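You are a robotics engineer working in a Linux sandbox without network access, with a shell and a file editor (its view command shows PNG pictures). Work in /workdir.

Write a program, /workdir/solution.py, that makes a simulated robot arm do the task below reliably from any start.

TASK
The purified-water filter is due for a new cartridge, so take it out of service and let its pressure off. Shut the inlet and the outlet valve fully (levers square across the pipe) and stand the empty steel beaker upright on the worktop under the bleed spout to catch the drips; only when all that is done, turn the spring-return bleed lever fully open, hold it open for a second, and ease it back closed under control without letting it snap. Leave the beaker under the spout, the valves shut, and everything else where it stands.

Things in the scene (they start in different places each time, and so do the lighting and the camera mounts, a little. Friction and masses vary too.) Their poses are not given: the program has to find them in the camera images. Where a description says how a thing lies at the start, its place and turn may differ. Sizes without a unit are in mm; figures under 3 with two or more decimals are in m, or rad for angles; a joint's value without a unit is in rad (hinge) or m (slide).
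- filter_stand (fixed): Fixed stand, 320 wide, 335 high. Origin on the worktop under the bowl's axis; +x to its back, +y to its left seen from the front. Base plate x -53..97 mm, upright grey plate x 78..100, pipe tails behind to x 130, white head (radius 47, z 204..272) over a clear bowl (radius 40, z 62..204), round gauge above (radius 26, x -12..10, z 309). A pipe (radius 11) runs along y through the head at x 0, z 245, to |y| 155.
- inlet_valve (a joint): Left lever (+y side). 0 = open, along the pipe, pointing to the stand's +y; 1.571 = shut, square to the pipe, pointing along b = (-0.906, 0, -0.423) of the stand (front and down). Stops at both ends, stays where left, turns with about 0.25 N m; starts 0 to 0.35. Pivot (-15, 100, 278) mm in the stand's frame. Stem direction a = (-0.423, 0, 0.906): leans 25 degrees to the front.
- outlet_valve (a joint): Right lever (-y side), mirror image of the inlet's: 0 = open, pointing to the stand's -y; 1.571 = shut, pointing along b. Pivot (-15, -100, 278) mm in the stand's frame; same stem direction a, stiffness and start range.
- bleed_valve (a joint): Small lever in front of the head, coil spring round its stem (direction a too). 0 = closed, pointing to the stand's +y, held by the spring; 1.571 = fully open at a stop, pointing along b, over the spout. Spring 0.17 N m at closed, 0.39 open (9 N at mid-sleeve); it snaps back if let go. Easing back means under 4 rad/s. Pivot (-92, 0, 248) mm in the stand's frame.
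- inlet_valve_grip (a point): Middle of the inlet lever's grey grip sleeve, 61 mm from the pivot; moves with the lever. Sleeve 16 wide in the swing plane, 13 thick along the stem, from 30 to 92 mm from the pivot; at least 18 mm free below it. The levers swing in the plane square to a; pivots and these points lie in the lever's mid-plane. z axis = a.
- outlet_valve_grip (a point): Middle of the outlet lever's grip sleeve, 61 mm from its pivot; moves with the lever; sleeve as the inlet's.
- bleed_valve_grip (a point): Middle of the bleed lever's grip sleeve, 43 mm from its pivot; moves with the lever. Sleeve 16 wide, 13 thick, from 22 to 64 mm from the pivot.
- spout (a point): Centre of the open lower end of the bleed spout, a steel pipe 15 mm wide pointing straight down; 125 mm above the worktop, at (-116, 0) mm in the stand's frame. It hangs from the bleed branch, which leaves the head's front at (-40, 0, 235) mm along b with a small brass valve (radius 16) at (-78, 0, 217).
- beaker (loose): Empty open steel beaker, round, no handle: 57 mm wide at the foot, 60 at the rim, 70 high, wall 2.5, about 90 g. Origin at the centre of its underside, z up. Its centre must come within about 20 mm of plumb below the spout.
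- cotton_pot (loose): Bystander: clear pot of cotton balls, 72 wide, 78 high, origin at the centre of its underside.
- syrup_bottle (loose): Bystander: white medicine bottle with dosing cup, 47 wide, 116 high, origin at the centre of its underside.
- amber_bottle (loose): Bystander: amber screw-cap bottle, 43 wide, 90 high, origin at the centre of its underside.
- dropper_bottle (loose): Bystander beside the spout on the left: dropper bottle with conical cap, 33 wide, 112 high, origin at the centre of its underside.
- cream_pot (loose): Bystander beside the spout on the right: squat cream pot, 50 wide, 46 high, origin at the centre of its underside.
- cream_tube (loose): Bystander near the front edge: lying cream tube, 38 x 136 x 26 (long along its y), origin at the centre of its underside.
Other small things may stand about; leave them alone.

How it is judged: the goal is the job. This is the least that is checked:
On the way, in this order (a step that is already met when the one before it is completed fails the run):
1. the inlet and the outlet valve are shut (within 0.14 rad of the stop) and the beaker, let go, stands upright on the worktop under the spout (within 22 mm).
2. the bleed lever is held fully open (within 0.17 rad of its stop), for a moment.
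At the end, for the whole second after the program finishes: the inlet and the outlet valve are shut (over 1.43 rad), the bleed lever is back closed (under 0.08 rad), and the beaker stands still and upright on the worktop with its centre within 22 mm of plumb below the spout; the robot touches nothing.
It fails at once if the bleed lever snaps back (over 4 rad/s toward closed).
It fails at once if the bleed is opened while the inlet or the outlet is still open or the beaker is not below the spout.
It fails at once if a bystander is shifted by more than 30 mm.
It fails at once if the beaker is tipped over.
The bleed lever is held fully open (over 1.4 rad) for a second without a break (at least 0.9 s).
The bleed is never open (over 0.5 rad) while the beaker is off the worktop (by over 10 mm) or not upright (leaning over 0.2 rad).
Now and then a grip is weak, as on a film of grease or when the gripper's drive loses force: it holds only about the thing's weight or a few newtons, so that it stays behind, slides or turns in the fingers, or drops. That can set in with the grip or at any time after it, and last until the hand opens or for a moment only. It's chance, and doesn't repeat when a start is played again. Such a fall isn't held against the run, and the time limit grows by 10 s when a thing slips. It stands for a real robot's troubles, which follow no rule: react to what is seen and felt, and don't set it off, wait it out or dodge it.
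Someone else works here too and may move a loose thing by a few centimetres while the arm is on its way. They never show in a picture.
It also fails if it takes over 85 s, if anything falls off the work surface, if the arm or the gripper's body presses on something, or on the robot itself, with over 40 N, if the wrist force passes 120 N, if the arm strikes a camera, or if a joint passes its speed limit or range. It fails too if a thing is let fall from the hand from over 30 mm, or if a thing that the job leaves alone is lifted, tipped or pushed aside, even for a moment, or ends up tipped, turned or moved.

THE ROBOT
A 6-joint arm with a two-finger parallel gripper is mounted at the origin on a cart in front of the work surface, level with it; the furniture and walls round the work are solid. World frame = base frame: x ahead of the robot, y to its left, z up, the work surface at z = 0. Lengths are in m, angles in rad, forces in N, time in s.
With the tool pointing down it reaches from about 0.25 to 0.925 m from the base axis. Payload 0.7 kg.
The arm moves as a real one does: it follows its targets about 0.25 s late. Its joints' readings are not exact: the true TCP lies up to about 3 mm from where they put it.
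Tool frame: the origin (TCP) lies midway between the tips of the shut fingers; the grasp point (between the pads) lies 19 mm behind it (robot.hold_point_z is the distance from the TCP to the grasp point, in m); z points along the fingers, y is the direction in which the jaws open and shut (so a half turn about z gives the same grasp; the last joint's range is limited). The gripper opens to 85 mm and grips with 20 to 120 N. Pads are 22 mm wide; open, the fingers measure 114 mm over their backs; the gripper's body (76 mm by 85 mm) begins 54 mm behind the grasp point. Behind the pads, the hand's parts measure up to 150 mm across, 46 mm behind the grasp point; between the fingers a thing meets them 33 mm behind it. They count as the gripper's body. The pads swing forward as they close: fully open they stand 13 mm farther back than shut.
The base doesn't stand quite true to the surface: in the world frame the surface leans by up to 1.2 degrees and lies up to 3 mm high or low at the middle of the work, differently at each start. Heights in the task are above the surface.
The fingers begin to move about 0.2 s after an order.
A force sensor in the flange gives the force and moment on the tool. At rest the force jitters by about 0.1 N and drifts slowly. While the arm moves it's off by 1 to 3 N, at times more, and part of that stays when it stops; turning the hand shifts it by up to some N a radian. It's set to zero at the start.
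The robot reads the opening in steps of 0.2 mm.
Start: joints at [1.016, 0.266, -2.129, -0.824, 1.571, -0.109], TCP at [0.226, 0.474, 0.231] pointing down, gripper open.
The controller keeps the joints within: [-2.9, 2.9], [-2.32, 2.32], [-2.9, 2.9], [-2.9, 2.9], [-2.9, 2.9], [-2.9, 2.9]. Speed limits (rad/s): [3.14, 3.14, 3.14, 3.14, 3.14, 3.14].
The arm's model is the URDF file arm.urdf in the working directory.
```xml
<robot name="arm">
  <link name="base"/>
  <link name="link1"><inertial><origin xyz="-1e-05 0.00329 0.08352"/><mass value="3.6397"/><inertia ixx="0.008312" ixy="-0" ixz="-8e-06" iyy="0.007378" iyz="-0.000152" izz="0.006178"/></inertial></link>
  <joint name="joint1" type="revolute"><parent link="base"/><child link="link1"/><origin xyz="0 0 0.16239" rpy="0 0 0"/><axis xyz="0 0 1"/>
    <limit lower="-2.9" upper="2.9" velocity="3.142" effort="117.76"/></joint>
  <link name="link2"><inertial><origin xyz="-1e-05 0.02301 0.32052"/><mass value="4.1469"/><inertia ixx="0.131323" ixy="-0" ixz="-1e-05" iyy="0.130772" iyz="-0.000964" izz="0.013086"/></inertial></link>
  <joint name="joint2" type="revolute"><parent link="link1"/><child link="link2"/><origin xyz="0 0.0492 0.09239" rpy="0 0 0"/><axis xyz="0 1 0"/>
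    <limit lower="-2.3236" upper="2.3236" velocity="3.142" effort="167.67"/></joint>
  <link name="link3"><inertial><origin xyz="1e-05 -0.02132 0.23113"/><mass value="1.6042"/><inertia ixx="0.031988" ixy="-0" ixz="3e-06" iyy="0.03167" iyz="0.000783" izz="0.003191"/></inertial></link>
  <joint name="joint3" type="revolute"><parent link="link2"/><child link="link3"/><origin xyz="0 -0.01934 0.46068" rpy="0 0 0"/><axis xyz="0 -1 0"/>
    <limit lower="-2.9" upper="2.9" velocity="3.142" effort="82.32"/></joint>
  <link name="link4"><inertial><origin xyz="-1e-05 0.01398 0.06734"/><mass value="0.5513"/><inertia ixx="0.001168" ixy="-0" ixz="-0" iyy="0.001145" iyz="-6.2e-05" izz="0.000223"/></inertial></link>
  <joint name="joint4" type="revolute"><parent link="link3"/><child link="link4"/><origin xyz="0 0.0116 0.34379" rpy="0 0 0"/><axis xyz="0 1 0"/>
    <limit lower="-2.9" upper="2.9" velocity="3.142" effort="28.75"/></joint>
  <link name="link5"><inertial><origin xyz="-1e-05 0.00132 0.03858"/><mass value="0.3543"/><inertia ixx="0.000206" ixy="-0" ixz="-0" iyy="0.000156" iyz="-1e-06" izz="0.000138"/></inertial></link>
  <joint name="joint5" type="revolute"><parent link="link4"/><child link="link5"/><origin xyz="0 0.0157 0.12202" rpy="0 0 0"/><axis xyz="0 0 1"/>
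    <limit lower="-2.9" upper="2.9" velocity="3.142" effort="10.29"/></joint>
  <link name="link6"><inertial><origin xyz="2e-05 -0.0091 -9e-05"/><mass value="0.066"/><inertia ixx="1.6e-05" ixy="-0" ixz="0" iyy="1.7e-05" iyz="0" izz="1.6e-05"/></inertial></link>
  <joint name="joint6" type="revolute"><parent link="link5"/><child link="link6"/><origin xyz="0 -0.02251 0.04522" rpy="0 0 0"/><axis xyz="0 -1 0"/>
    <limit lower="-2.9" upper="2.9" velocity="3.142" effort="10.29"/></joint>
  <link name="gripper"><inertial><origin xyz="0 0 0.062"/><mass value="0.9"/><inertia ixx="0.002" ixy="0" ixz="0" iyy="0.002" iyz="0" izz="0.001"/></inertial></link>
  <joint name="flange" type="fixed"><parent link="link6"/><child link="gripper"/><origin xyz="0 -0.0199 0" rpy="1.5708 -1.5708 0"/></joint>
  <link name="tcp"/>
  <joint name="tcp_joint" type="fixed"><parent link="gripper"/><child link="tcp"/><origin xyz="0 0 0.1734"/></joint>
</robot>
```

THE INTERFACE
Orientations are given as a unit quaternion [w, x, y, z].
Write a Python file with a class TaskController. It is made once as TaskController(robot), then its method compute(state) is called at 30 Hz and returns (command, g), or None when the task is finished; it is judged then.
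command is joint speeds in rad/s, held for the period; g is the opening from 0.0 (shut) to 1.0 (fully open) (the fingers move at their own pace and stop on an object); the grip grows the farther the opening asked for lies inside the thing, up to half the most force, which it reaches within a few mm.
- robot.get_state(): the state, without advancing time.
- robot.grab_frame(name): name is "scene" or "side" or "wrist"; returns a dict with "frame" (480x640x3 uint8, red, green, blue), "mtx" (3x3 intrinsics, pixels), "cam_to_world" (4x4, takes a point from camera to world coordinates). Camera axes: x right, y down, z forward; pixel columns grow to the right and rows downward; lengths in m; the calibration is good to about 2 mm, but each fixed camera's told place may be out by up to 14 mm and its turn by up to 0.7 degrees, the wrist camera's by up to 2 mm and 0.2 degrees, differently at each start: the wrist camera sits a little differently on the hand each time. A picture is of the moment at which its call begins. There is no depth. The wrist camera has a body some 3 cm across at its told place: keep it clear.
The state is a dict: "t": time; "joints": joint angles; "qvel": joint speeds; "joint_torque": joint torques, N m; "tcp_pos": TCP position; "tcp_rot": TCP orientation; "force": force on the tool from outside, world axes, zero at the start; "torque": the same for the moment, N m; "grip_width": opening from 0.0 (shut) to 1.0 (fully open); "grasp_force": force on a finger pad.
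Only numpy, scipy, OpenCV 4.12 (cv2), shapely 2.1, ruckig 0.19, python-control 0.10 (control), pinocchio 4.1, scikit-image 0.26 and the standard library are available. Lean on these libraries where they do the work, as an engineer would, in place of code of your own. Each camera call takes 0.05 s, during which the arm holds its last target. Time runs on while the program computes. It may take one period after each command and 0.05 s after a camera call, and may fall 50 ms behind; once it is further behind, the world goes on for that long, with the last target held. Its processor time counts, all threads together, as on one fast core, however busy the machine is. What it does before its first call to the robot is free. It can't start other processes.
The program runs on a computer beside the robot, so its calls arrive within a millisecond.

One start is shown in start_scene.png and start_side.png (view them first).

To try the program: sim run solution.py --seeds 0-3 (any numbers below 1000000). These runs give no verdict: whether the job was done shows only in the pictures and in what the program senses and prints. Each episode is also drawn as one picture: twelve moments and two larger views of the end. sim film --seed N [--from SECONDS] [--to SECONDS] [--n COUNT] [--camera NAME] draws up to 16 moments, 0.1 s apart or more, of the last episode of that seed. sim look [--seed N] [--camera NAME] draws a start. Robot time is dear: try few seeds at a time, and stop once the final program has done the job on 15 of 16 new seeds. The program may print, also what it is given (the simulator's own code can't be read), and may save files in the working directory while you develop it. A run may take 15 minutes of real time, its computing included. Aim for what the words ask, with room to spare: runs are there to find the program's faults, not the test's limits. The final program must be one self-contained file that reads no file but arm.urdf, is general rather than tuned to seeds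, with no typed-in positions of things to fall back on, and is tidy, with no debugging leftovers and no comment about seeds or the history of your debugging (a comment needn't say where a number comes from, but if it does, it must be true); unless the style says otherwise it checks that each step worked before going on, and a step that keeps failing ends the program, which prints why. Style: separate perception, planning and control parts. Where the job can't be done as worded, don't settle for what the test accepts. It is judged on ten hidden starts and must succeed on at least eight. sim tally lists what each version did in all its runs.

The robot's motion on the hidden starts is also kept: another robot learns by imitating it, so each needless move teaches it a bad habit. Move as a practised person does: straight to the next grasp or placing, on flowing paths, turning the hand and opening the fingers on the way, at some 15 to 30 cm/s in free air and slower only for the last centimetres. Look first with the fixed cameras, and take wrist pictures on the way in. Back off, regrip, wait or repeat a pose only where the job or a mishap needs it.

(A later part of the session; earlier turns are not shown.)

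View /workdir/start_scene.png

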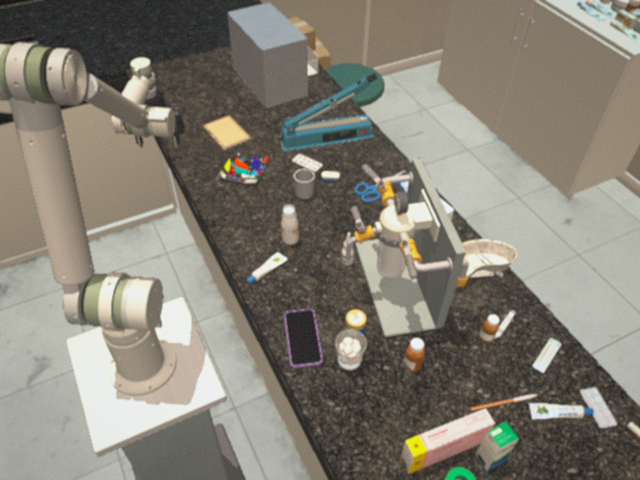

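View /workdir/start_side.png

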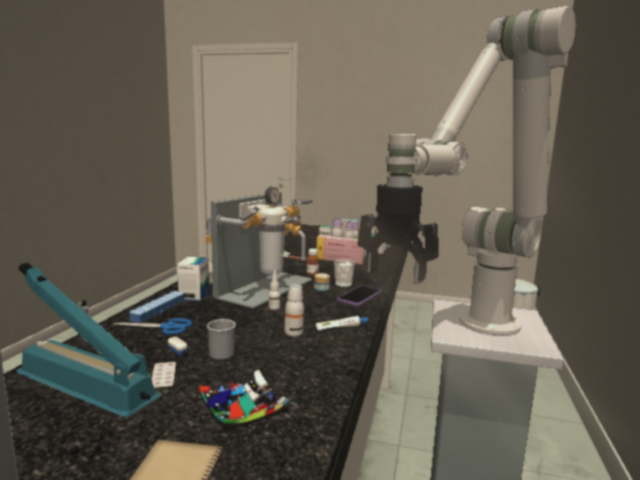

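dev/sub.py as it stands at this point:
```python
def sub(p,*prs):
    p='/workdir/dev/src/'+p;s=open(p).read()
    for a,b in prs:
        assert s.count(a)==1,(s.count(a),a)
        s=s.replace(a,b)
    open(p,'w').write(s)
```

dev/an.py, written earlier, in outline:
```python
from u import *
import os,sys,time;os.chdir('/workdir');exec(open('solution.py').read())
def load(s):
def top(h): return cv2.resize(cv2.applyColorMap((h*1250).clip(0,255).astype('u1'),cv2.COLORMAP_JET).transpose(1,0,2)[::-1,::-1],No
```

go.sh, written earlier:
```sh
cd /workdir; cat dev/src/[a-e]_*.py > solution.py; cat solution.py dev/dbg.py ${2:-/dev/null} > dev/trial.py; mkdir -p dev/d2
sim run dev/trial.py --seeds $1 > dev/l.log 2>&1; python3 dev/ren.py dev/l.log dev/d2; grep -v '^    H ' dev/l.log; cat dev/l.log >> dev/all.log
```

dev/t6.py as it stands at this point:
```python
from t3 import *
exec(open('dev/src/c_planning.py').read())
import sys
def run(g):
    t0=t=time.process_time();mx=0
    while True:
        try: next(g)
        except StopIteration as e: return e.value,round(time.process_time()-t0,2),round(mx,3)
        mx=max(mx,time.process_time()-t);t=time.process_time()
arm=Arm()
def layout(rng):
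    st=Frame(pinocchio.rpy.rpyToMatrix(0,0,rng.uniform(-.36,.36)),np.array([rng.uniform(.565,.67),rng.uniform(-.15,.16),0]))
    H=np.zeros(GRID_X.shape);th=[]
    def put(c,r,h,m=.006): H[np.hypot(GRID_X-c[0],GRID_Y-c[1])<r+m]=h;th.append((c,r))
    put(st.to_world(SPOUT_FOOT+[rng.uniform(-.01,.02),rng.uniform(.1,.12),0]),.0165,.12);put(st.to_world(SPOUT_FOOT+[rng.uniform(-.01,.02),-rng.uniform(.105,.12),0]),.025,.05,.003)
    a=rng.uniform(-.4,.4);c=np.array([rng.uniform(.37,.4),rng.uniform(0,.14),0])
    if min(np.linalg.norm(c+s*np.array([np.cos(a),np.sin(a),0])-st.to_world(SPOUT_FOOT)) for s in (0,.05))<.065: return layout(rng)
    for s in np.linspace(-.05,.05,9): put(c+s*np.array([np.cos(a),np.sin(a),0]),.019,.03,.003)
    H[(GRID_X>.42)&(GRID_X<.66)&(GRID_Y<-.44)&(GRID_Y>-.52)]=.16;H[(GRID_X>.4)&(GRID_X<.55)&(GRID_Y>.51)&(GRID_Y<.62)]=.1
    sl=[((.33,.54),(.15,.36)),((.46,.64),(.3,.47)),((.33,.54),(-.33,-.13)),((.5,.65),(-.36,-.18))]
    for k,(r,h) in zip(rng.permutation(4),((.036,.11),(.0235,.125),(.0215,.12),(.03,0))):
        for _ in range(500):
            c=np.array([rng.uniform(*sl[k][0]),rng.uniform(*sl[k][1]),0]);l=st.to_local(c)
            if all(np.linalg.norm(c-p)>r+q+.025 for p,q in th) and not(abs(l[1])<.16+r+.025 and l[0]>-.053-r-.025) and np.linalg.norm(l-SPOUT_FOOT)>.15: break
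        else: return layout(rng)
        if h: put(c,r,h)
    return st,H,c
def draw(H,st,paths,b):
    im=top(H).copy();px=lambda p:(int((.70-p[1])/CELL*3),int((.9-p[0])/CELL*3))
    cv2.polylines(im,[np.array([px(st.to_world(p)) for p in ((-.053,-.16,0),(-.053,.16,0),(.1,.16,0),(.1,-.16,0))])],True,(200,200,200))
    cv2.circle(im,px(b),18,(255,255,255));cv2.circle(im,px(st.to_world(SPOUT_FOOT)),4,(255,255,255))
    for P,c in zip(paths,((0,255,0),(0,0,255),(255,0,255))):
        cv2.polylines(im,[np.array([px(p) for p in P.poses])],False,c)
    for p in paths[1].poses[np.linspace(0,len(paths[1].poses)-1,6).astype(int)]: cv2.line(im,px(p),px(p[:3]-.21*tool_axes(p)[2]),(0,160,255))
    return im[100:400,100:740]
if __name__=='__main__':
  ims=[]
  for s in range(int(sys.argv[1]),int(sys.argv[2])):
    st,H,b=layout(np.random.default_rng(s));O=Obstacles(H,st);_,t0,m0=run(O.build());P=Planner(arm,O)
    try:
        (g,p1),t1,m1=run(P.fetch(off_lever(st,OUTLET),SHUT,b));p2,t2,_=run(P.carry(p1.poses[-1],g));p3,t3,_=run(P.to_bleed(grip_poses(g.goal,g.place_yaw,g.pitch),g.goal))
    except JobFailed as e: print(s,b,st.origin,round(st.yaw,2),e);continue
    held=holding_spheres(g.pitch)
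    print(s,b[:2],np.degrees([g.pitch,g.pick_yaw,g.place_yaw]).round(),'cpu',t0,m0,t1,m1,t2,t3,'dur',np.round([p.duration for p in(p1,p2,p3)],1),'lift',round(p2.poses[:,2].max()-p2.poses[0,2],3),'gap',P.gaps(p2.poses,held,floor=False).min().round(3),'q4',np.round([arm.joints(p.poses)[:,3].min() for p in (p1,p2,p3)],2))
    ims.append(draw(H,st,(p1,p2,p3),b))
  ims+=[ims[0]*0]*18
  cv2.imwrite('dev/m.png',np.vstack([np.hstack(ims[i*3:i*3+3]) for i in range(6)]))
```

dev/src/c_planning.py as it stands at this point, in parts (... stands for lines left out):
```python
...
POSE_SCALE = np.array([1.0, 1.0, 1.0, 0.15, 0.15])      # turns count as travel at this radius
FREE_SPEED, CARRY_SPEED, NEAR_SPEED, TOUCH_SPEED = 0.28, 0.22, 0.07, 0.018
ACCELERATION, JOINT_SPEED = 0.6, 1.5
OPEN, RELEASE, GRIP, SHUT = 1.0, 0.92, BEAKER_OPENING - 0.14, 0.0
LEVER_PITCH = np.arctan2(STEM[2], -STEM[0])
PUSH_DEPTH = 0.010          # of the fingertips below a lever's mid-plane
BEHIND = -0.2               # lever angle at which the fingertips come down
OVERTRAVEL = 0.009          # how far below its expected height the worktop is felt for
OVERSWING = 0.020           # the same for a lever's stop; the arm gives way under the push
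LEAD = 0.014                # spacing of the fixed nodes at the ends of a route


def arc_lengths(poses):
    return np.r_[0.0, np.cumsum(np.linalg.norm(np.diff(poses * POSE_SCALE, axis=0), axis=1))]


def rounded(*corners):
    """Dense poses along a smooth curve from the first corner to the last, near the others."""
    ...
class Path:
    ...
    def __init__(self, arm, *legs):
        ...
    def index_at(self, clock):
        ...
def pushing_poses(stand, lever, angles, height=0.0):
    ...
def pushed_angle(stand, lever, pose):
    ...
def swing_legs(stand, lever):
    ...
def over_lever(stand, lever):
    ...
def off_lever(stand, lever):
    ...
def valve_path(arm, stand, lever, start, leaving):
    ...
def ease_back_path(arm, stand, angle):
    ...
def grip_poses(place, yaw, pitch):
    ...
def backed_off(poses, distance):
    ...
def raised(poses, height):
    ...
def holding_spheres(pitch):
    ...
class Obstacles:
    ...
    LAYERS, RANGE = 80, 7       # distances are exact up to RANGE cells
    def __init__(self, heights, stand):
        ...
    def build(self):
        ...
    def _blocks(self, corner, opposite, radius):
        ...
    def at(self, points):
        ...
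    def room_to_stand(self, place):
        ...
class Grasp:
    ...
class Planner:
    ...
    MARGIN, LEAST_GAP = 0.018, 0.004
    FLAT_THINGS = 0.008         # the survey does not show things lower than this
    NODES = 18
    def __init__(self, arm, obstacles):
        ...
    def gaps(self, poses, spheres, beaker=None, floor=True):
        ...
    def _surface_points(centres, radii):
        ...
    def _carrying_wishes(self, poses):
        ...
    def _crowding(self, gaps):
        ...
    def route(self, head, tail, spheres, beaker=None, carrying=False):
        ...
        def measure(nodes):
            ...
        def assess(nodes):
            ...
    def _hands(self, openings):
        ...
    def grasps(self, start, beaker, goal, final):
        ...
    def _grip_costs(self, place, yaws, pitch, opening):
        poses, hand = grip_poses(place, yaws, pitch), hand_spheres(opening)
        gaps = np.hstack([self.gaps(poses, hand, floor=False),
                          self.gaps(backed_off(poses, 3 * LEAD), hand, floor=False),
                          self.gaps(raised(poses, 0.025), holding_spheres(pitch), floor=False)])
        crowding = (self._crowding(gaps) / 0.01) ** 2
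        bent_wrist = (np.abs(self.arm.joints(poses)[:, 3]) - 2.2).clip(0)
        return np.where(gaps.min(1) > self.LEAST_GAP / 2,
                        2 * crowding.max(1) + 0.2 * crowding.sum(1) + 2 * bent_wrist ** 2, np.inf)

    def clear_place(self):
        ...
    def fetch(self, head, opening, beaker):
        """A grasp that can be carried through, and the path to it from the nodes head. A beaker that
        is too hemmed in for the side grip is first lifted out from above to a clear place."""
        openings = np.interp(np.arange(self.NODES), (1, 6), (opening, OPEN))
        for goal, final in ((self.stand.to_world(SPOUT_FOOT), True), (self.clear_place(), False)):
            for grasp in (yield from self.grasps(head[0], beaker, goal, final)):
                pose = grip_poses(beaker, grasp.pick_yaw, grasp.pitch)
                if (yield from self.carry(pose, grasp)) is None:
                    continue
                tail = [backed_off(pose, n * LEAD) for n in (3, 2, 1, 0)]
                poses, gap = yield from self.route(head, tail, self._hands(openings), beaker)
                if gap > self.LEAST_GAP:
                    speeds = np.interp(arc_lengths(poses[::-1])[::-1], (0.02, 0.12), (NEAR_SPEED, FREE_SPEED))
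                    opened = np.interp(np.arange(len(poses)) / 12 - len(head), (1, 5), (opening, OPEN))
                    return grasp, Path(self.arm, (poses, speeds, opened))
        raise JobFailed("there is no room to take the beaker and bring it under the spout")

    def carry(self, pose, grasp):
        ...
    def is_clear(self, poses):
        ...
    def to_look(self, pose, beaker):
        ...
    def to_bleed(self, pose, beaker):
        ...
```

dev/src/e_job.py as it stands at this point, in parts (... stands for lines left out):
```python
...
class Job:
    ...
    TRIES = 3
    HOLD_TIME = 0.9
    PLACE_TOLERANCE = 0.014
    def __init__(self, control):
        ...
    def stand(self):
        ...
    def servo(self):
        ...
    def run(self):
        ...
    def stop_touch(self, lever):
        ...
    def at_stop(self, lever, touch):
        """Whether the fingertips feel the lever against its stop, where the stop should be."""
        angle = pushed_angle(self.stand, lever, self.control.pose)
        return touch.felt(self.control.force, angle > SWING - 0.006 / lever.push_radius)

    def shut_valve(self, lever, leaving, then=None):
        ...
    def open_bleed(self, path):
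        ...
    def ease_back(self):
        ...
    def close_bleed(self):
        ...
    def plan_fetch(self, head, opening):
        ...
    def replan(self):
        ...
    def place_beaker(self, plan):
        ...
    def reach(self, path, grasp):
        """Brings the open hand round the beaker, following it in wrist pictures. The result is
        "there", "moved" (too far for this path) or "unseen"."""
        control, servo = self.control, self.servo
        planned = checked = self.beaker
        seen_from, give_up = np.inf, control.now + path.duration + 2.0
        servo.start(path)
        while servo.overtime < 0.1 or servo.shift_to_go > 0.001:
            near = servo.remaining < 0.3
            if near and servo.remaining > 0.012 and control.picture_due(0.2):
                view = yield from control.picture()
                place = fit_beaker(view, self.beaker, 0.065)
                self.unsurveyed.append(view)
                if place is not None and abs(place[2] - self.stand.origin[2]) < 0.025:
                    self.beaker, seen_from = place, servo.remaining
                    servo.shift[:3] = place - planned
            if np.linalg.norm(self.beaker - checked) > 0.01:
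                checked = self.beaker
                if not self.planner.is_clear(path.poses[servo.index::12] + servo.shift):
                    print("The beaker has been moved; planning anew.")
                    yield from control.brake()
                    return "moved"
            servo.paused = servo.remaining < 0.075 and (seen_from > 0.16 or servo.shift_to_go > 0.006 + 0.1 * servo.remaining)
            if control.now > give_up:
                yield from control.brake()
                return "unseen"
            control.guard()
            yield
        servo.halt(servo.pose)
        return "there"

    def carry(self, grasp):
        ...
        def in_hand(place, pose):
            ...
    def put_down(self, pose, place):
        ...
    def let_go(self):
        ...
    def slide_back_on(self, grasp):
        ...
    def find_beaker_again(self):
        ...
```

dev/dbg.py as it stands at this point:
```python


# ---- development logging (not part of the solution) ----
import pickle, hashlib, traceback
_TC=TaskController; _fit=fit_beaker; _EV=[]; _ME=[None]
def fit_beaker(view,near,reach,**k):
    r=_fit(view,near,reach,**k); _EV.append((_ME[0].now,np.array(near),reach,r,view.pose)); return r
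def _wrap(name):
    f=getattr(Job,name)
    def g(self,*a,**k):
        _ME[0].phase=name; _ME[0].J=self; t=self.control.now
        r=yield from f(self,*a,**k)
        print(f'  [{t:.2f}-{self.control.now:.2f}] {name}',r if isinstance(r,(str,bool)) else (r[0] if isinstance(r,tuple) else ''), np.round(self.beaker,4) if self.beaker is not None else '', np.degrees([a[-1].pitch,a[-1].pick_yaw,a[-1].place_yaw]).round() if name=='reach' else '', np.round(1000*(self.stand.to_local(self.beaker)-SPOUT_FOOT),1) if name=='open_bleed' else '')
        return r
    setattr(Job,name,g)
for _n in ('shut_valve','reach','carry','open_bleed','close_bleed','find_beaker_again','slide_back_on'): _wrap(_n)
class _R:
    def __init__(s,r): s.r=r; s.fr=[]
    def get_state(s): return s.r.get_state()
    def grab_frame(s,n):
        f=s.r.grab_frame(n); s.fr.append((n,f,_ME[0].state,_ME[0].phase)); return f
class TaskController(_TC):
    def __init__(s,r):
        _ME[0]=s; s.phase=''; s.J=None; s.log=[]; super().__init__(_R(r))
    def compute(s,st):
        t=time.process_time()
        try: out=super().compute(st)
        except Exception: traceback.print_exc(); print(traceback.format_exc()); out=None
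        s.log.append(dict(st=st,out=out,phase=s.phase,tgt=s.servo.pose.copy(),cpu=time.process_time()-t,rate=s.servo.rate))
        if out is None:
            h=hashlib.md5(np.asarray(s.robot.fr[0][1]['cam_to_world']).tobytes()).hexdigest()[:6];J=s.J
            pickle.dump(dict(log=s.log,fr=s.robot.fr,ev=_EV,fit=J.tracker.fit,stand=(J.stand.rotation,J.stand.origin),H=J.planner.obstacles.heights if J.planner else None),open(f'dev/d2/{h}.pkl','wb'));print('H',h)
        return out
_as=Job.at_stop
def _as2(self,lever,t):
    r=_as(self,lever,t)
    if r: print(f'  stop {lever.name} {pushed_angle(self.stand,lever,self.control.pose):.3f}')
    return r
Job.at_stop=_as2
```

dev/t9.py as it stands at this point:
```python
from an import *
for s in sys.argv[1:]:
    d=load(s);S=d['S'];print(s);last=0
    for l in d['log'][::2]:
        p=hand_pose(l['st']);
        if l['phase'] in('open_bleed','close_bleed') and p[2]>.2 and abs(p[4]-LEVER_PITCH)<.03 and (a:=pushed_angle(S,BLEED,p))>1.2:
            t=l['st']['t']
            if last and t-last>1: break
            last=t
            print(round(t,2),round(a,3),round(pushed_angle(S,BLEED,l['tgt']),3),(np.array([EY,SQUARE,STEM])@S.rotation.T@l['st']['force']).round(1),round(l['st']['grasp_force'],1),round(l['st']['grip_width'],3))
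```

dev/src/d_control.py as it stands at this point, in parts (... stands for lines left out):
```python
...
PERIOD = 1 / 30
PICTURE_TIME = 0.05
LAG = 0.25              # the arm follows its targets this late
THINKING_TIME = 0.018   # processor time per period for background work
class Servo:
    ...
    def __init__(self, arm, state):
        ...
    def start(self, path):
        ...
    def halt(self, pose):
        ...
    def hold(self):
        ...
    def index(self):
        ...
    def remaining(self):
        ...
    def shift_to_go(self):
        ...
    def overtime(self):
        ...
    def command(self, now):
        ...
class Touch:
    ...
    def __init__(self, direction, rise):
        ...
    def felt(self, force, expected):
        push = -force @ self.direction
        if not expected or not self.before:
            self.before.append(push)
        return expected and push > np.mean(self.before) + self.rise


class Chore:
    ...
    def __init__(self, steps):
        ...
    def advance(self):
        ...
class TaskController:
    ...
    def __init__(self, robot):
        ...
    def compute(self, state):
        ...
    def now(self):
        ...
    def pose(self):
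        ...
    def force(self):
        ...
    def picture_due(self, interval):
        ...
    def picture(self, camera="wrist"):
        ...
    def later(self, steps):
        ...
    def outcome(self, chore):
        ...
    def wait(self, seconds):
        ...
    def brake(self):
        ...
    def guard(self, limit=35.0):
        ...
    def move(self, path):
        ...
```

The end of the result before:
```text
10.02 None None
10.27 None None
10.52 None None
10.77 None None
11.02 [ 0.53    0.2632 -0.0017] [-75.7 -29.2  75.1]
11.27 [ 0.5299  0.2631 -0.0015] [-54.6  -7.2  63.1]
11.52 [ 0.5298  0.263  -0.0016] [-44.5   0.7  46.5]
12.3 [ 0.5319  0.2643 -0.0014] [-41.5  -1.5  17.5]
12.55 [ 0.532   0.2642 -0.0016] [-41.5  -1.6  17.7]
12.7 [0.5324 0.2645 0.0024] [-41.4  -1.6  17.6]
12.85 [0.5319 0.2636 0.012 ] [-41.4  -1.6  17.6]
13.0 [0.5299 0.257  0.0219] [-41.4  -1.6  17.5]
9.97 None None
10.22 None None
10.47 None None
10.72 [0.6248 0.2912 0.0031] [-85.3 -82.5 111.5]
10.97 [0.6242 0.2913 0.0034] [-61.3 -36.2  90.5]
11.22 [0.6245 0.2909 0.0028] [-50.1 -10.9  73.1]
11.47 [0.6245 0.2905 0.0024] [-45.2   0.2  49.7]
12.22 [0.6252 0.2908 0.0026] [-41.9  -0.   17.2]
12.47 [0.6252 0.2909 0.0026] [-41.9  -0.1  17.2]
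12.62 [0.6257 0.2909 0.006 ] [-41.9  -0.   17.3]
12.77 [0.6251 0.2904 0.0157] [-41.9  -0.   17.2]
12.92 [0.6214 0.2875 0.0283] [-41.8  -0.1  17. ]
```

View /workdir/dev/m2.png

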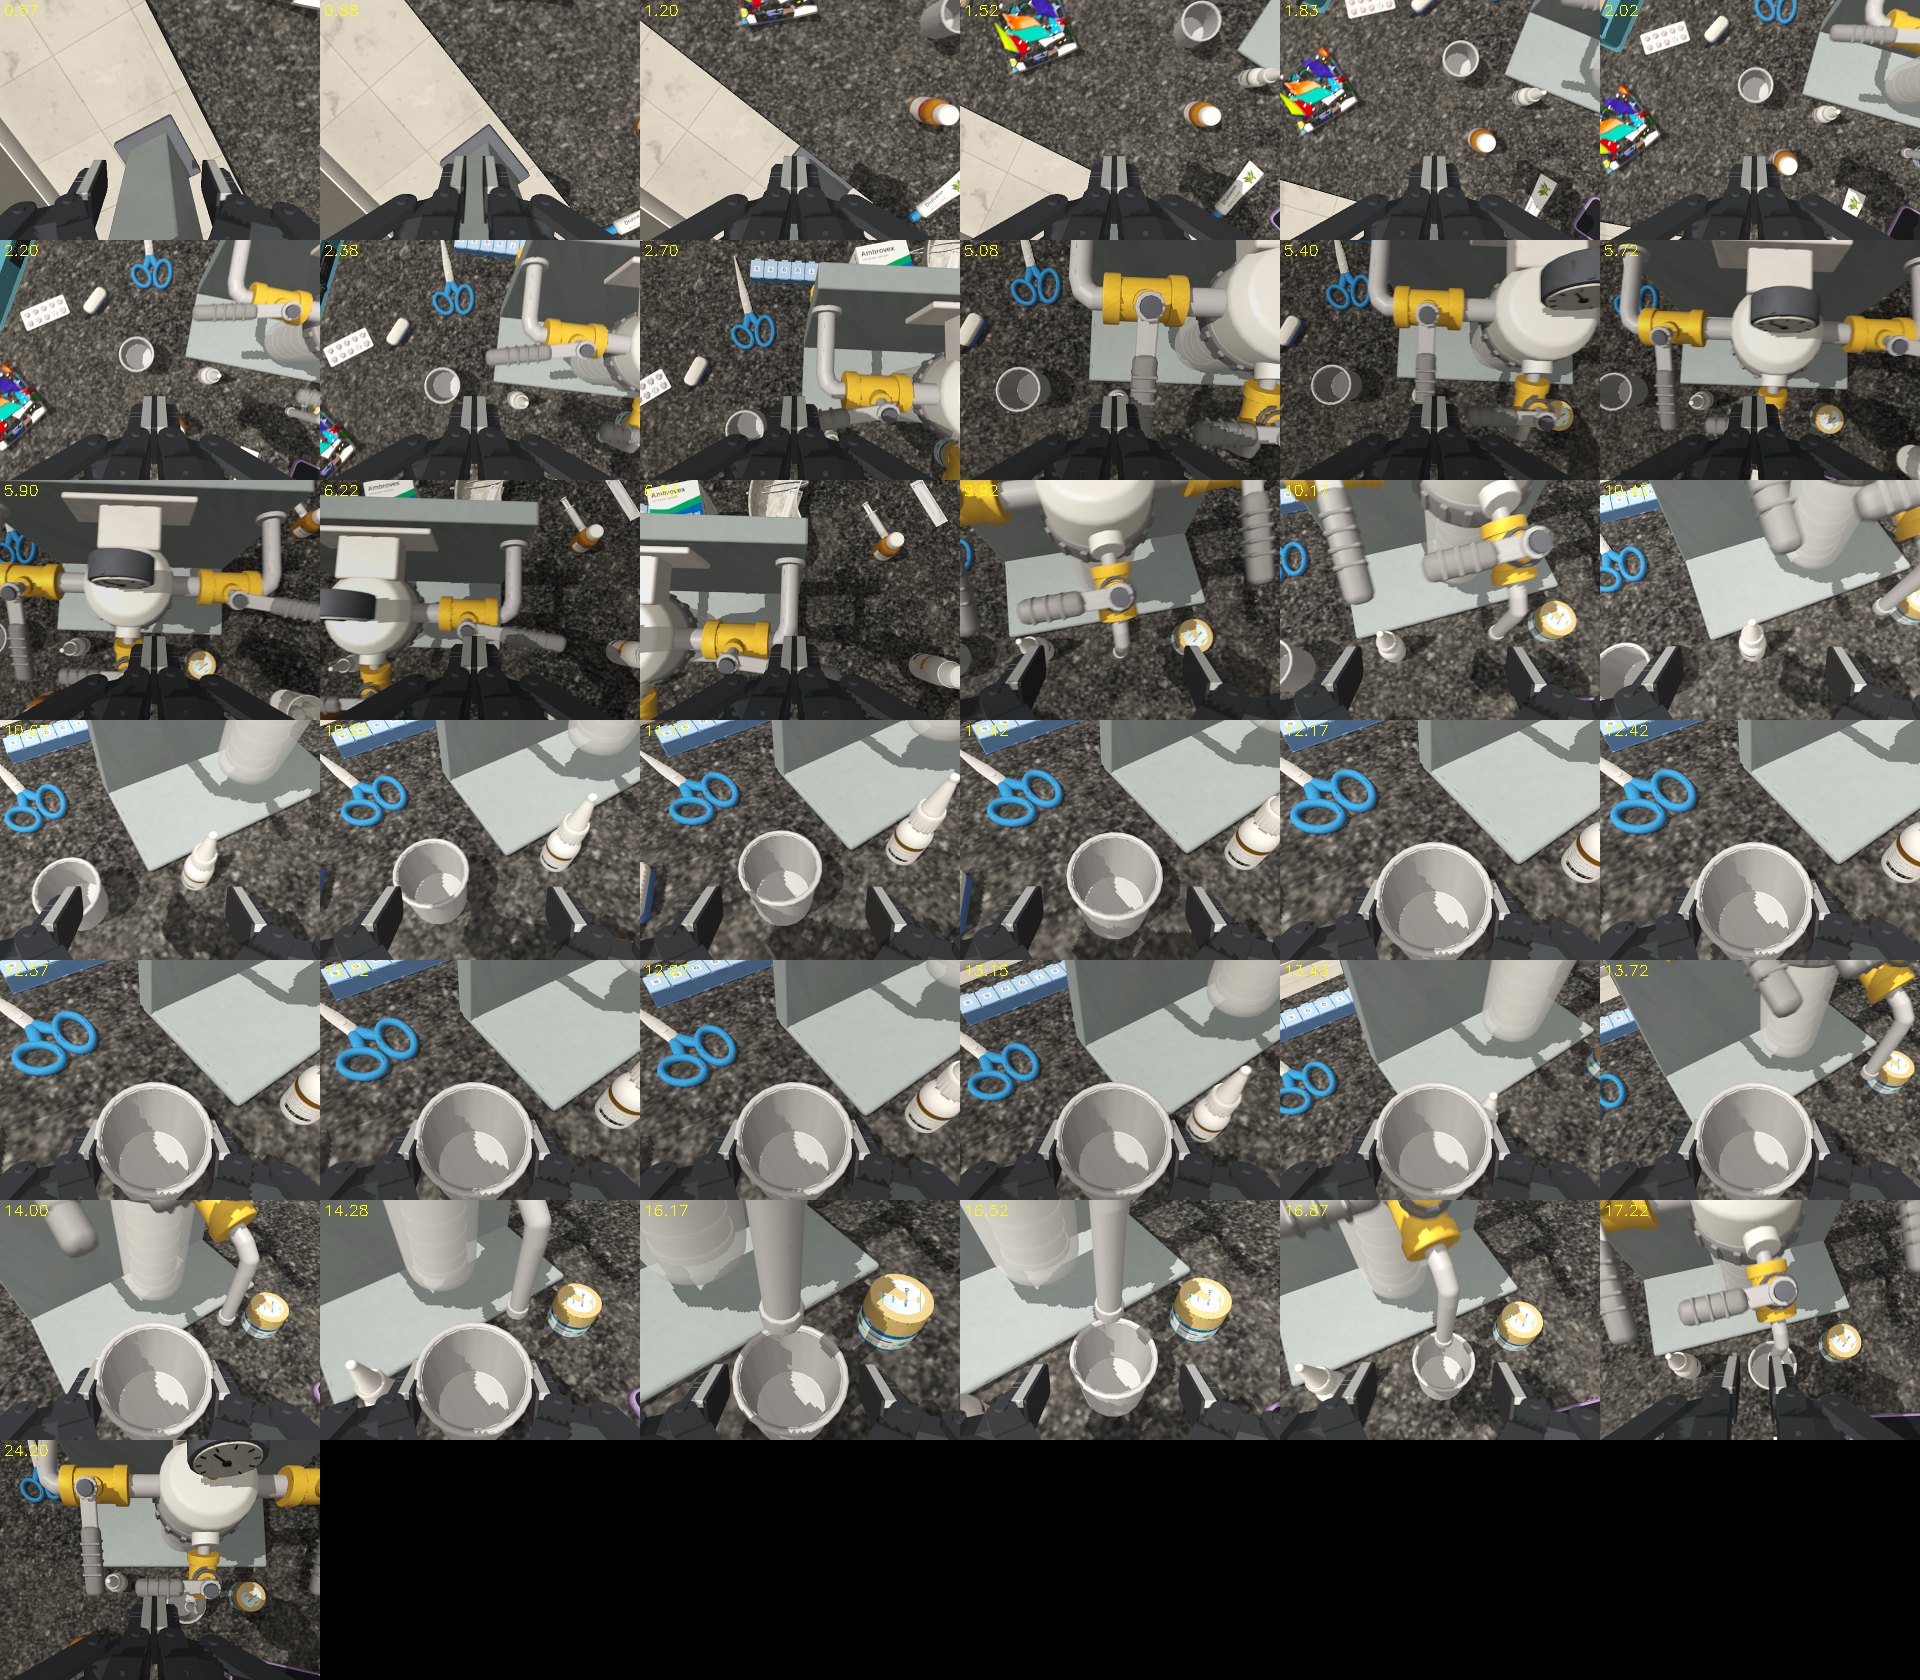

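```bash
cd /workdir/dev; python3 - <<'E'
from sub import sub
sub('c_planning.py',("tail = [backed_off(pose, n * LEAD) for n in (3, 2, 1, 0)]","tail = [backed_off(pose, distance) for distance in LEAD_IN]"),
("self.gaps(backed_off(poses, 3 * LEAD), hand, floor=False),","*(self.gaps(backed_off(poses, distance), hand, floor=False) for distance in LEAD_IN[:3:2]),"),
("at the ends of a route\n","at the ends of a route\nLEAD_IN = (0.072, 0.050, 0.030, 0.014, 0.0)     # straight way in to the beaker, with it in view\n"))
sub('e_job.py',("servo.remaining > 0.012 and control.picture_due(0.2)","servo.remaining > 0.012 and control.picture_due(0.17)"))
s=open('dbg.py').read()
s=s.replace("        if out is None:\n","        if out is None:\n            end={c:s.robot.r.grab_frame(c) for c in ('scene','side')}\n").replace("dict(log=s.log,","dict(end=end,log=s.log,")
open('dbg.py','w').write(s)
E
cat > ver.py <<'E'
from an import *
o=[]
for s in sys.argv[1:]:
    d=load(s);S=d['S'];lg=d['log'][:-1];P=np.array([hand_pose(l['st']) for l in lg]);t=np.array([l['st']['t'] for l in lg])
    a=d['fr'][0][1]['frame'];b=d['end']['scene']['frame'];g=lambda x:cv2.cvtColor(x,cv2.COLOR_RGB2GRAY)
    ov=np.dstack([g(b),g(b),g(a)])[120:460,220:500];w=d['fr'][-1][1]['frame'][...,::-1]
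    o.append(cv2.putText(np.hstack([ov,cv2.resize(w,(453,340),interpolation=cv2.INTER_AREA),d['end']['side']['frame'][120:460,160:380,::-1]]),s,(5,25),0,.8,(0,255,255),2))
    V=[View(n,f,st) for n,f,st,ph in d['fr']];ph=[f[3] for f in d['fr']]
    m=np.array([l['phase'] in('open_bleed','close_bleed') for l in lg])&(P[:,2]>.2)&(abs(P[:,4]-LEVER_PITCH)<.04)
    ang=np.array([pushed_angle(S,BLEED,p) for p in P[m]]);tb=t[m]
    gf=np.array([l['st']['grasp_force'] for l in lg])[m]
    print(s,'end levers',round(read_lever(V[-1],S,BLEED),2),round(read_lever(V[-1],S,INLET),2),'bleed>1.45 for',round((ang>1.45).sum()/30,2),'max',ang.max().round(2),'return rad/s',(-np.diff(ang[::3])/np.diff(tb[::3]))[ang.argmax()//3:].max().round(2),'pause',[round(l['st']['t'],1) for l in lg if l['rate']<.7][::4],'cpu',max(l['cpu'] for l in lg[3:]).__round__(3))
o+=[o[0]*0]
cv2.imwrite('dev/m.png',np.vstack([np.hstack(o[i*2:i*2+2]) for i in range(len(o)//2)]))
E
bash go.sh 0-1;bash go.sh 3-4; python3 ver.py 0 1 3 4; python3 t9.py 0
```

View /workdir/dev/m.png

```text
seed 0: ran (6.4 s)
  peaks (forces smoothed over 0.04 s; joint_speed as a share of its limit): {'wrist_N': 20.41, 'joint_speed': 0.17}
  printed:
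    Traceback (most recent call last):
      File "/workdir/dev/trial.py", line 1535, in compute
        try: out=super().compute(st)
                 ~~~~~~~~~~~~~~~^^^^
      File "/workdir/dev/trial.py", line 1134, in compute
        next(self.job)
        ~~~~^^^^^^^^^^
      File "/workdir/dev/trial.py", line 1236, in run
        way_up = yield from self.place_beaker(plan)
                 ^^^^^^^^^^^^^^^^^^^^^^^^^^^^^^^^^^
      File "/workdir/dev/trial.py", line 1354, in place_beaker
        grasp, path = yield from control.outcome(plan)
                      ^^^^^^^^^^^^^^^^^^^^^^^^^^^^^^^^
      File "/workdir/dev/trial.py", line 1176, in outcome
        while not chore.done:
                  ^^^^^^^^^^
    AttributeError: 'NoneType' object has no attribute 'done'
      stop inlet 1.585
      [0.17-4.70] shut_valve    
      stop outlet 2.071
      [4.70-5.00] shut_valve    
    Traceback (most recent call last):
      File "/workdir/dev/trial.py", line 1535, in compute
        try: out=super().compute(st)
                 ~~~~~~~~~~~~~~~^^^^
      File "/workdir/dev/trial.py", line 1134, in compute
        next(self.job)
        ~~~~^^^^^^^^^^
      File "/workdir/dev/trial.py", line 1236, in run
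        way_up = yield from self.place_beaker(plan)
                 ^^^^^^^^^^^^^^^^^^^^^^^^^^^^^^^^^^
      File "/workdir/dev/trial.py", line 1354, in place_beaker
        grasp, path = yield from control.outcome(plan)
                      ^^^^^^^^^^^^^^^^^^^^^^^^^^^^^^^^
      File "/workdir/dev/trial.py", line 1176, in outcome
        while not chore.done:
                  ^^^^^^^^^^
    AttributeError: 'NoneType' object has no attribute 'done'
    
seed 1: ran (6.55 s)
  peaks (forces smoothed over 0.04 s; joint_speed as a share of its limit): {'wrist_N': 30.76, 'joint_speed': 0.15}
  printed:
    Traceback (most recent call last):
      File "/workdir/dev/trial.py", line 1535, in compute
        try: out=super().compute(st)
                 ~~~~~~~~~~~~~~~^^^^
      File "/workdir/dev/trial.py", line 1134, in compute
        next(self.job)
        ~~~~^^^^^^^^^^
      File "/workdir/dev/trial.py", line 1236, in run
        way_up = yield from self.place_beaker(plan)
                 ^^^^^^^^^^^^^^^^^^^^^^^^^^^^^^^^^^
      File "/workdir/dev/trial.py", line 1354, in place_beaker
        grasp, path = yield from control.outcome(plan)
                      ^^^^^^^^^^^^^^^^^^^^^^^^^^^^^^^^
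      File "/workdir/dev/trial.py", line 1176, in outcome
        while not chore.done:
                  ^^^^^^^^^^
    AttributeError: 'NoneType' object has no attribute 'done'
      stop inlet 1.575
      [0.17-4.75] shut_valve    
      stop outlet 2.071
      [4.75-5.15] shut_valve    
    Traceback (most recent call last):
      File "/workdir/dev/trial.py", line 1535, in compute
        try: out=super().compute(st)
                 ~~~~~~~~~~~~~~~^^^^
      File "/workdir/dev/trial.py", line 1134, in compute
        next(self.job)
        ~~~~^^^^^^^^^^
      File "/workdir/dev/trial.py", line 1236, in run
        way_up = yield from self.place_beaker(plan)
                 ^^^^^^^^^^^^^^^^^^^^^^^^^^^^^^^^^^
      File "/workdir/dev/trial.py", line 1354, in place_beaker
        grasp, path = yield from control.outcome(plan)
                      ^^^^^^^^^^^^^^^^^^^^^^^^^^^^^^^^
      File "/workdir/dev/trial.py", line 1176, in outcome
        while not chore.done:
                  ^^^^^^^^^^
    AttributeError: 'NoneType' object has no attribute 'done'
    
seed 0 drawn, picture: /workdir/pics/film_41_0.png
seed 1 drawn, picture: /workdir/pics/film_41_1.png
2 run
seed 3: ran (6.37 s, 0.05 s of it while the program computed)
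  peaks (forces smoothed over 0.04 s; joint_speed as a share of its limit): {'wrist_N': 23.49, 'joint_speed': 0.16}
  printed:
    Traceback (most recent call last):
      File "/workdir/dev/trial.py", line 1535, in compute
        try: out=super().compute(st)
                 ~~~~~~~~~~~~~~~^^^^
      File "/workdir/dev/trial.py", line 1134, in compute
        next(self.job)
        ~~~~^^^^^^^^^^
      File "/workdir/dev/trial.py", line 1236, in run
        way_up = yield from self.place_beaker(plan)
                 ^^^^^^^^^^^^^^^^^^^^^^^^^^^^^^^^^^
      File "/workdir/dev/trial.py", line 1354, in place_beaker
        grasp, path = yield from control.outcome(plan)
                      ^^^^^^^^^^^^^^^^^^^^^^^^^^^^^^^^
      File "/workdir/dev/trial.py", line 1176, in outcome
        while not chore.done:
                  ^^^^^^^^^^
    AttributeError: 'NoneType' object has no attribute 'done'
      stop inlet 1.545
      [0.17-4.63] shut_valve    
      stop outlet 2.071
      [4.63-4.97] shut_valve    
    Traceback (most recent call last):
      File "/workdir/dev/trial.py", line 1535, in compute
        try: out=super().compute(st)
                 ~~~~~~~~~~~~~~~^^^^
      File "/workdir/dev/trial.py", line 1134, in compute
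        next(self.job)
        ~~~~^^^^^^^^^^
      File "/workdir/dev/trial.py", line 1236, in run
        way_up = yield from self.place_beaker(plan)
                 ^^^^^^^^^^^^^^^^^^^^^^^^^^^^^^^^^^
      File "/workdir/dev/trial.py", line 1354, in place_beaker
        grasp, path = yield from control.outcome(plan)
                      ^^^^^^^^^^^^^^^^^^^^^^^^^^^^^^^^
      File "/workdir/dev/trial.py", line 1176, in outcome
        while not chore.done:
                  ^^^^^^^^^^
    AttributeError: 'NoneType' object has no attribute 'done'
    
seed 4: ran (6.57 s)
  peaks (forces smoothed over 0.04 s; joint_speed as a share of its limit): {'wrist_N': 33.42, 'joint_speed': 0.16}
  printed:
    Traceback (most recent call last):
      File "/workdir/dev/trial.py", line 1535, in compute
        try: out=super().compute(st)
                 ~~~~~~~~~~~~~~~^^^^
      File "/workdir/dev/trial.py", line 1134, in compute
        next(self.job)
        ~~~~^^^^^^^^^^
      File "/workdir/dev/trial.py", line 1236, in run
        way_up = yield from self.place_beaker(plan)
                 ^^^^^^^^^^^^^^^^^^^^^^^^^^^^^^^^^^
      File "/workdir/dev/trial.py", line 1354, in place_beaker
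        grasp, path = yield from control.outcome(plan)
                      ^^^^^^^^^^^^^^^^^^^^^^^^^^^^^^^^
      File "/workdir/dev/trial.py", line 1176, in outcome
        while not chore.done:
                  ^^^^^^^^^^
    AttributeError: 'NoneType' object has no attribute 'done'
      stop inlet 1.565
      [0.17-4.65] shut_valve    
      stop outlet 2.071
      [4.65-5.17] shut_valve    
    Traceback (most recent call last):
      File "/workdir/dev/trial.py", line 1535, in compute
        try: out=super().compute(st)
                 ~~~~~~~~~~~~~~~^^^^
      File "/workdir/dev/trial.py", line 1134, in compute
        next(self.job)
        ~~~~^^^^^^^^^^
      File "/workdir/dev/trial.py", line 1236, in run
        way_up = yield from self.place_beaker(plan)
                 ^^^^^^^^^^^^^^^^^^^^^^^^^^^^^^^^^^
      File "/workdir/dev/trial.py", line 1354, in place_beaker
        grasp, path = yield from control.outcome(plan)
                      ^^^^^^^^^^^^^^^^^^^^^^^^^^^^^^^^
      File "/workdir/dev/trial.py", line 1176, in outcome
        while not chore.done:
                  ^^^^^^^^^^
    AttributeError: 'NoneType' object has no attribute 'done'
    
seed 3 drawn, picture: /workdir/pics/film_43_3.png
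seed 4 drawn, picture: /workdir/pics/film_43_4.png
2 run
0
Traceback (most recent call last):
  File "/workdir/dev/ver.py", line 12, in <module>
    print(s,'end levers',round(read_lever(V[-1],S,BLEED),2),round(read_lever(V[-1],S,INLET),2),'bleed>1.45 for',round((ang>1.45).sum()/30,2),'max',ang.max().round(2),'return rad/s',(-np.diff(ang[::3])/np.diff(tb[::3]))[ang.argmax()//3:].max().round(2),'pause',[round(l['st']['t'],1) for l in lg if l['rate']<.7][::4],'cpu',max(l['cpu'] for l in lg[3:]).__round__(3))
                                                                                                                                                   ~~~~~~~^^
ValueError: zero-size array to reduction operation maximum which has no identity
```

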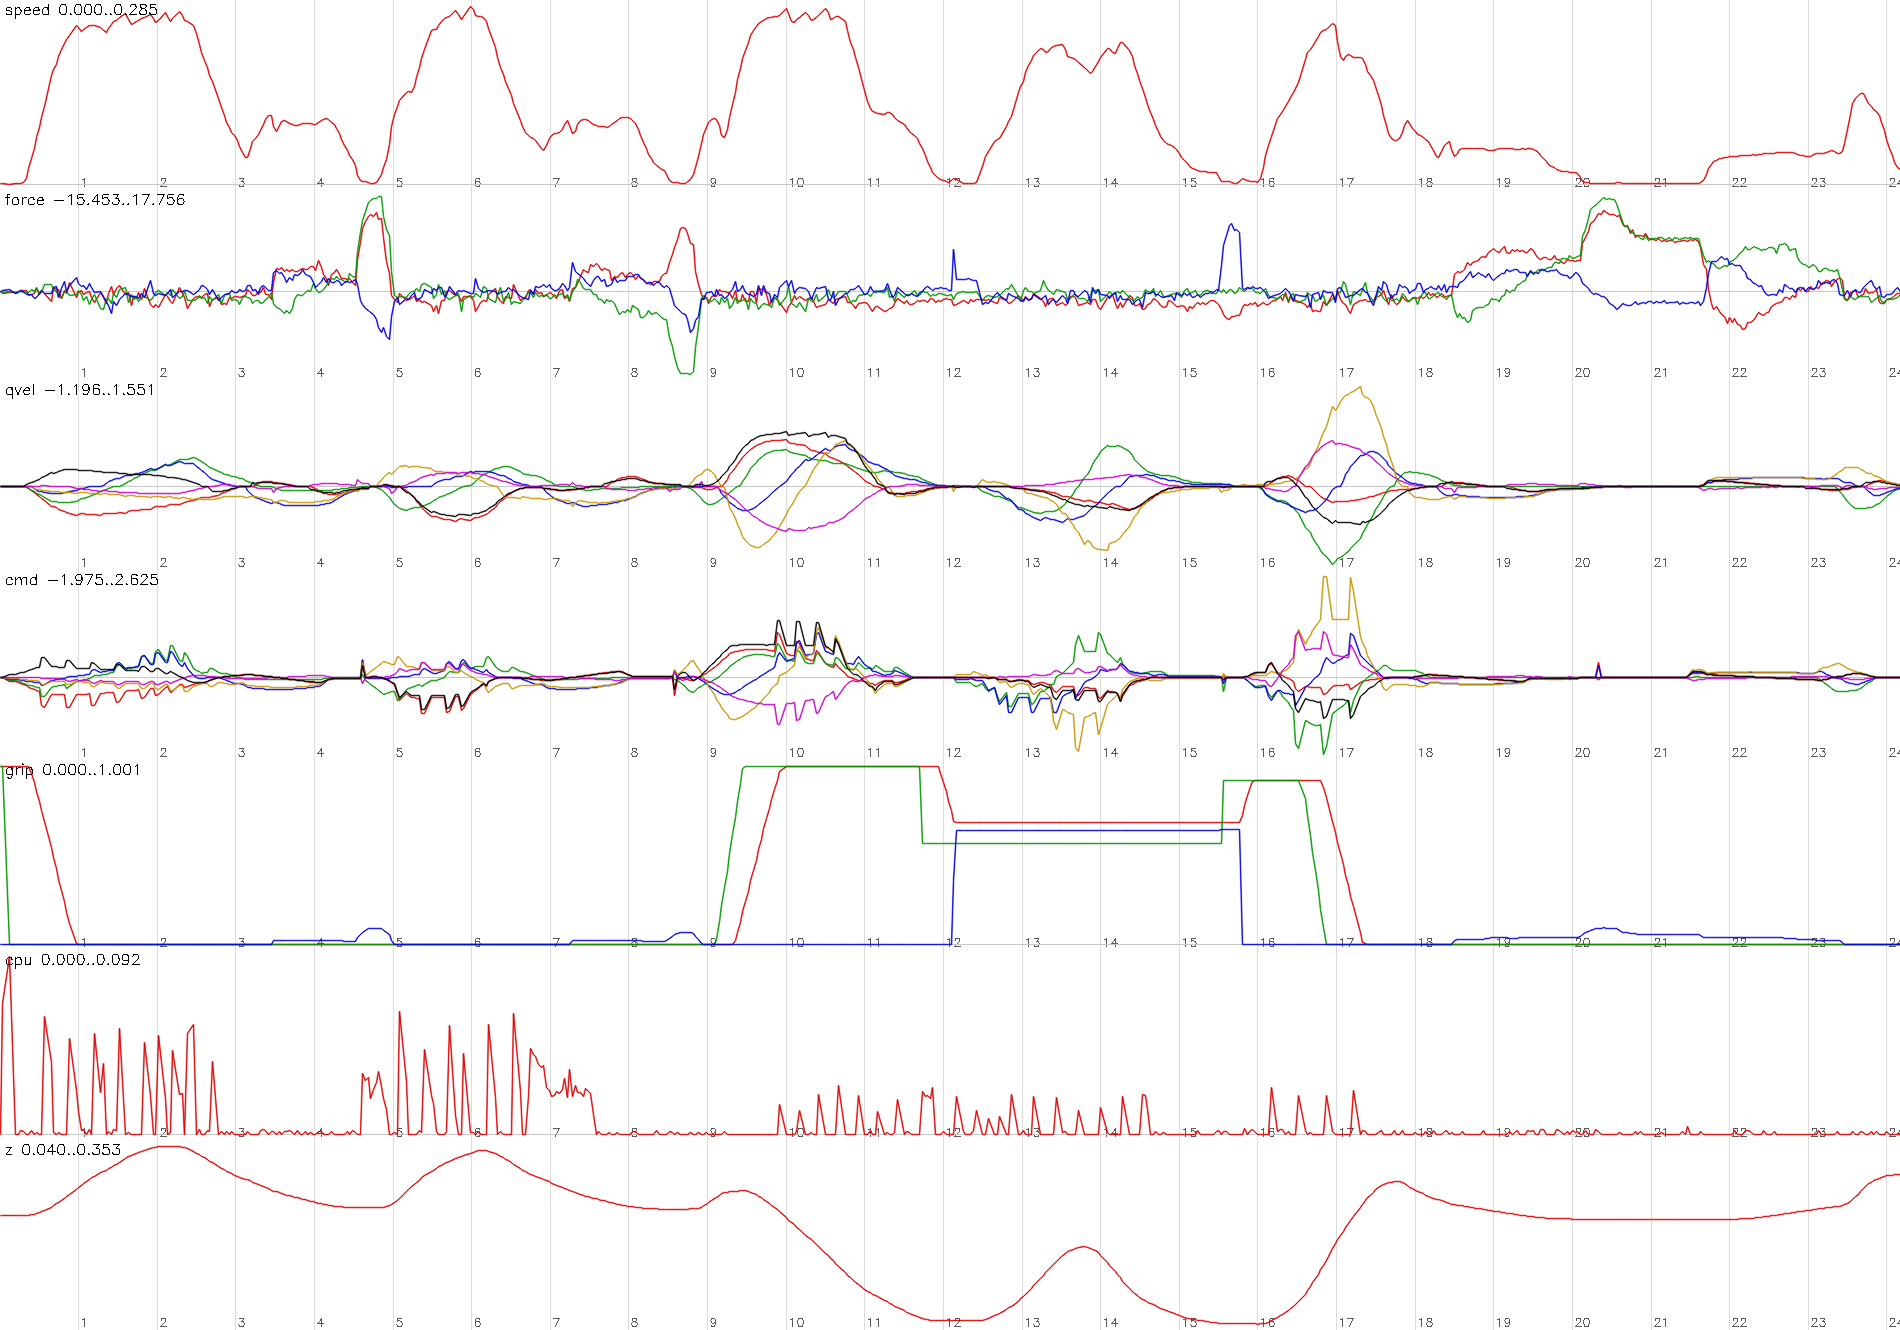

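```bash
cd /workdir/dev; python3 - <<'E'
from sub import sub
sub('e_job.py',('''        angle = pushed_angle(self.stand, lever, self.control.pose)
        return touch.felt(self.control.force, angle > SWING - 0.006 / lever.push_radius)
''','''        beyond = (self.control.pose - pushing_poses(self.stand, lever, SWING))[:3]
        return touch.felt(self.control.force, beyond @ touch.direction > -0.006 and np.linalg.norm(beyond) < 0.016)
'''))
sub('d_control.py',('''        if not expected or not self.before:
            self.before.append(push)
        return expected and push > np.mean(self.before) + self.rise
''','''        if not expected:
            self.before.append(push)
        return expected and len(self.before) > 0 and push > np.mean(self.before) + self.rise
'''))
E
sed -i 's/traceback.print_exc(); //' dbg.py
bash go.sh 0; python3 t9.py 0
```

```text
seed 0: ran (23.68 s)
  peaks (forces smoothed over 0.04 s; joint_speed as a share of its limit): {'wrist_N': 26.72, 'joint_speed': 0.39}
  printed:
      stop inlet 1.585
      [0.17-4.70] shut_valve    
      stop outlet 1.565
      [4.70-8.47] shut_valve  [ 0.48   -0.3     0.0028]  
      [8.47-11.05] reach there [ 0.483  -0.3033 -0.0023] [39. 35. 45.] 
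      [11.05-14.33] carry placed [ 5.021e-01 -7.120e-02 -4.000e-04]  
      stop bleed 1.555
      [14.60-18.57] open_bleed True [ 0.5026 -0.074   0.0009]  [ 0.6 -3.1 -1.7]
    Done at 22.3 s: valves shut, beaker under the spout, pressure let off.
      [18.57-22.28] close_bleed  [ 0.5026 -0.074   0.0009]  
seed 0 drawn, picture: /workdir/pics/film_44_0.png
1 run
0
18.23 1.257 1.634 [ 1.9 -8.9  4. ] 4.1 -0.0
18.3 1.336 1.674 [  3.1 -11.6   3.7] 4.2 -0.0
18.37 1.406 1.714 [  3.4 -10.7   4.9] 4.2 -0.0
18.43 1.475 1.743 [  4.5 -10.8   4.5] 4.2 -0.0
18.5 1.525 1.783 [  4.7 -12.1   2.9] 4.3 -0.0
18.57 1.555 1.694 [ 12.3 -12.3   3.2] 7.6 -0.0
18.63 1.555 1.694 [ 19.3 -12.2   3.3] 11.1 -0.0
18.7 1.555 1.694 [ 20.4 -13.6   3.5] 11.6 -0.0
18.77 1.555 1.694 [ 20.4 -13.6   3.7] 11.5 -0.0
18.83 1.555 1.694 [ 20.4 -14.2   3.9] 11.4 -0.0
18.9 1.555 1.694 [ 20.  -14.5   3.5] 11.4 -0.0
18.97 1.555 1.694 [ 20.3 -14.5   3.8] 11.4 -0.0
19.03 1.555 1.694 [ 19.7 -14.8   3.4] 11.3 -0.0
19.1 1.555 1.694 [ 19.8 -15.3   3.5] 11.3 -0.0
19.17 1.555 1.694 [ 20.  -15.4   3.4] 11.3 -0.0
19.23 1.555 1.694 [ 20.2 -15.3   3.9] 11.3 -0.0
19.3 1.555 1.694 [ 19.8 -14.9   3.8] 11.3 -0.0
19.37 1.555 1.694 [ 19.8 -14.9   3.7] 11.3 -0.0
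19.43 1.555 1.694 [ 20.  -15.3   3.9] 11.3 -0.0
19.5 1.555 1.664 [ 19.8 -15.    3.7] 11.3 -0.0
19.57 1.555 1.595 [ 19.5 -15.3   3.9] 11.3 -0.0
19.63 1.555 1.535 [ 20.1 -15.4   3.5] 11.3 -0.0
19.7 1.555 1.465 [ 17.5 -14.9   2.9] 10.3 -0.0
19.77 1.555 1.396 [ 11.9 -14.9   2.2] 7.5 -0.0
19.83 1.545 1.327 [  4.3 -11.7   2.2] 4.0 -0.0
19.9 1.515 1.257 [ 3.5 -9.3  5.9] 3.7 -0.0
19.97 1.465 1.197 [ 2.4 -9.4  6.8] 3.5 -0.0
20.03 1.406 1.128 [ 2.2 -9.6  5.5] 3.3 -0.0
20.1 1.346 1.058 [  0.7 -10.4   4.4] 3.1 -0.0
20.17 1.287 0.989 [  0.1 -10.3   4.7] 3.0 -0.0
20.23 1.237 0.92 [ 0.4 -7.6  6.2] 3.0 -0.0
```

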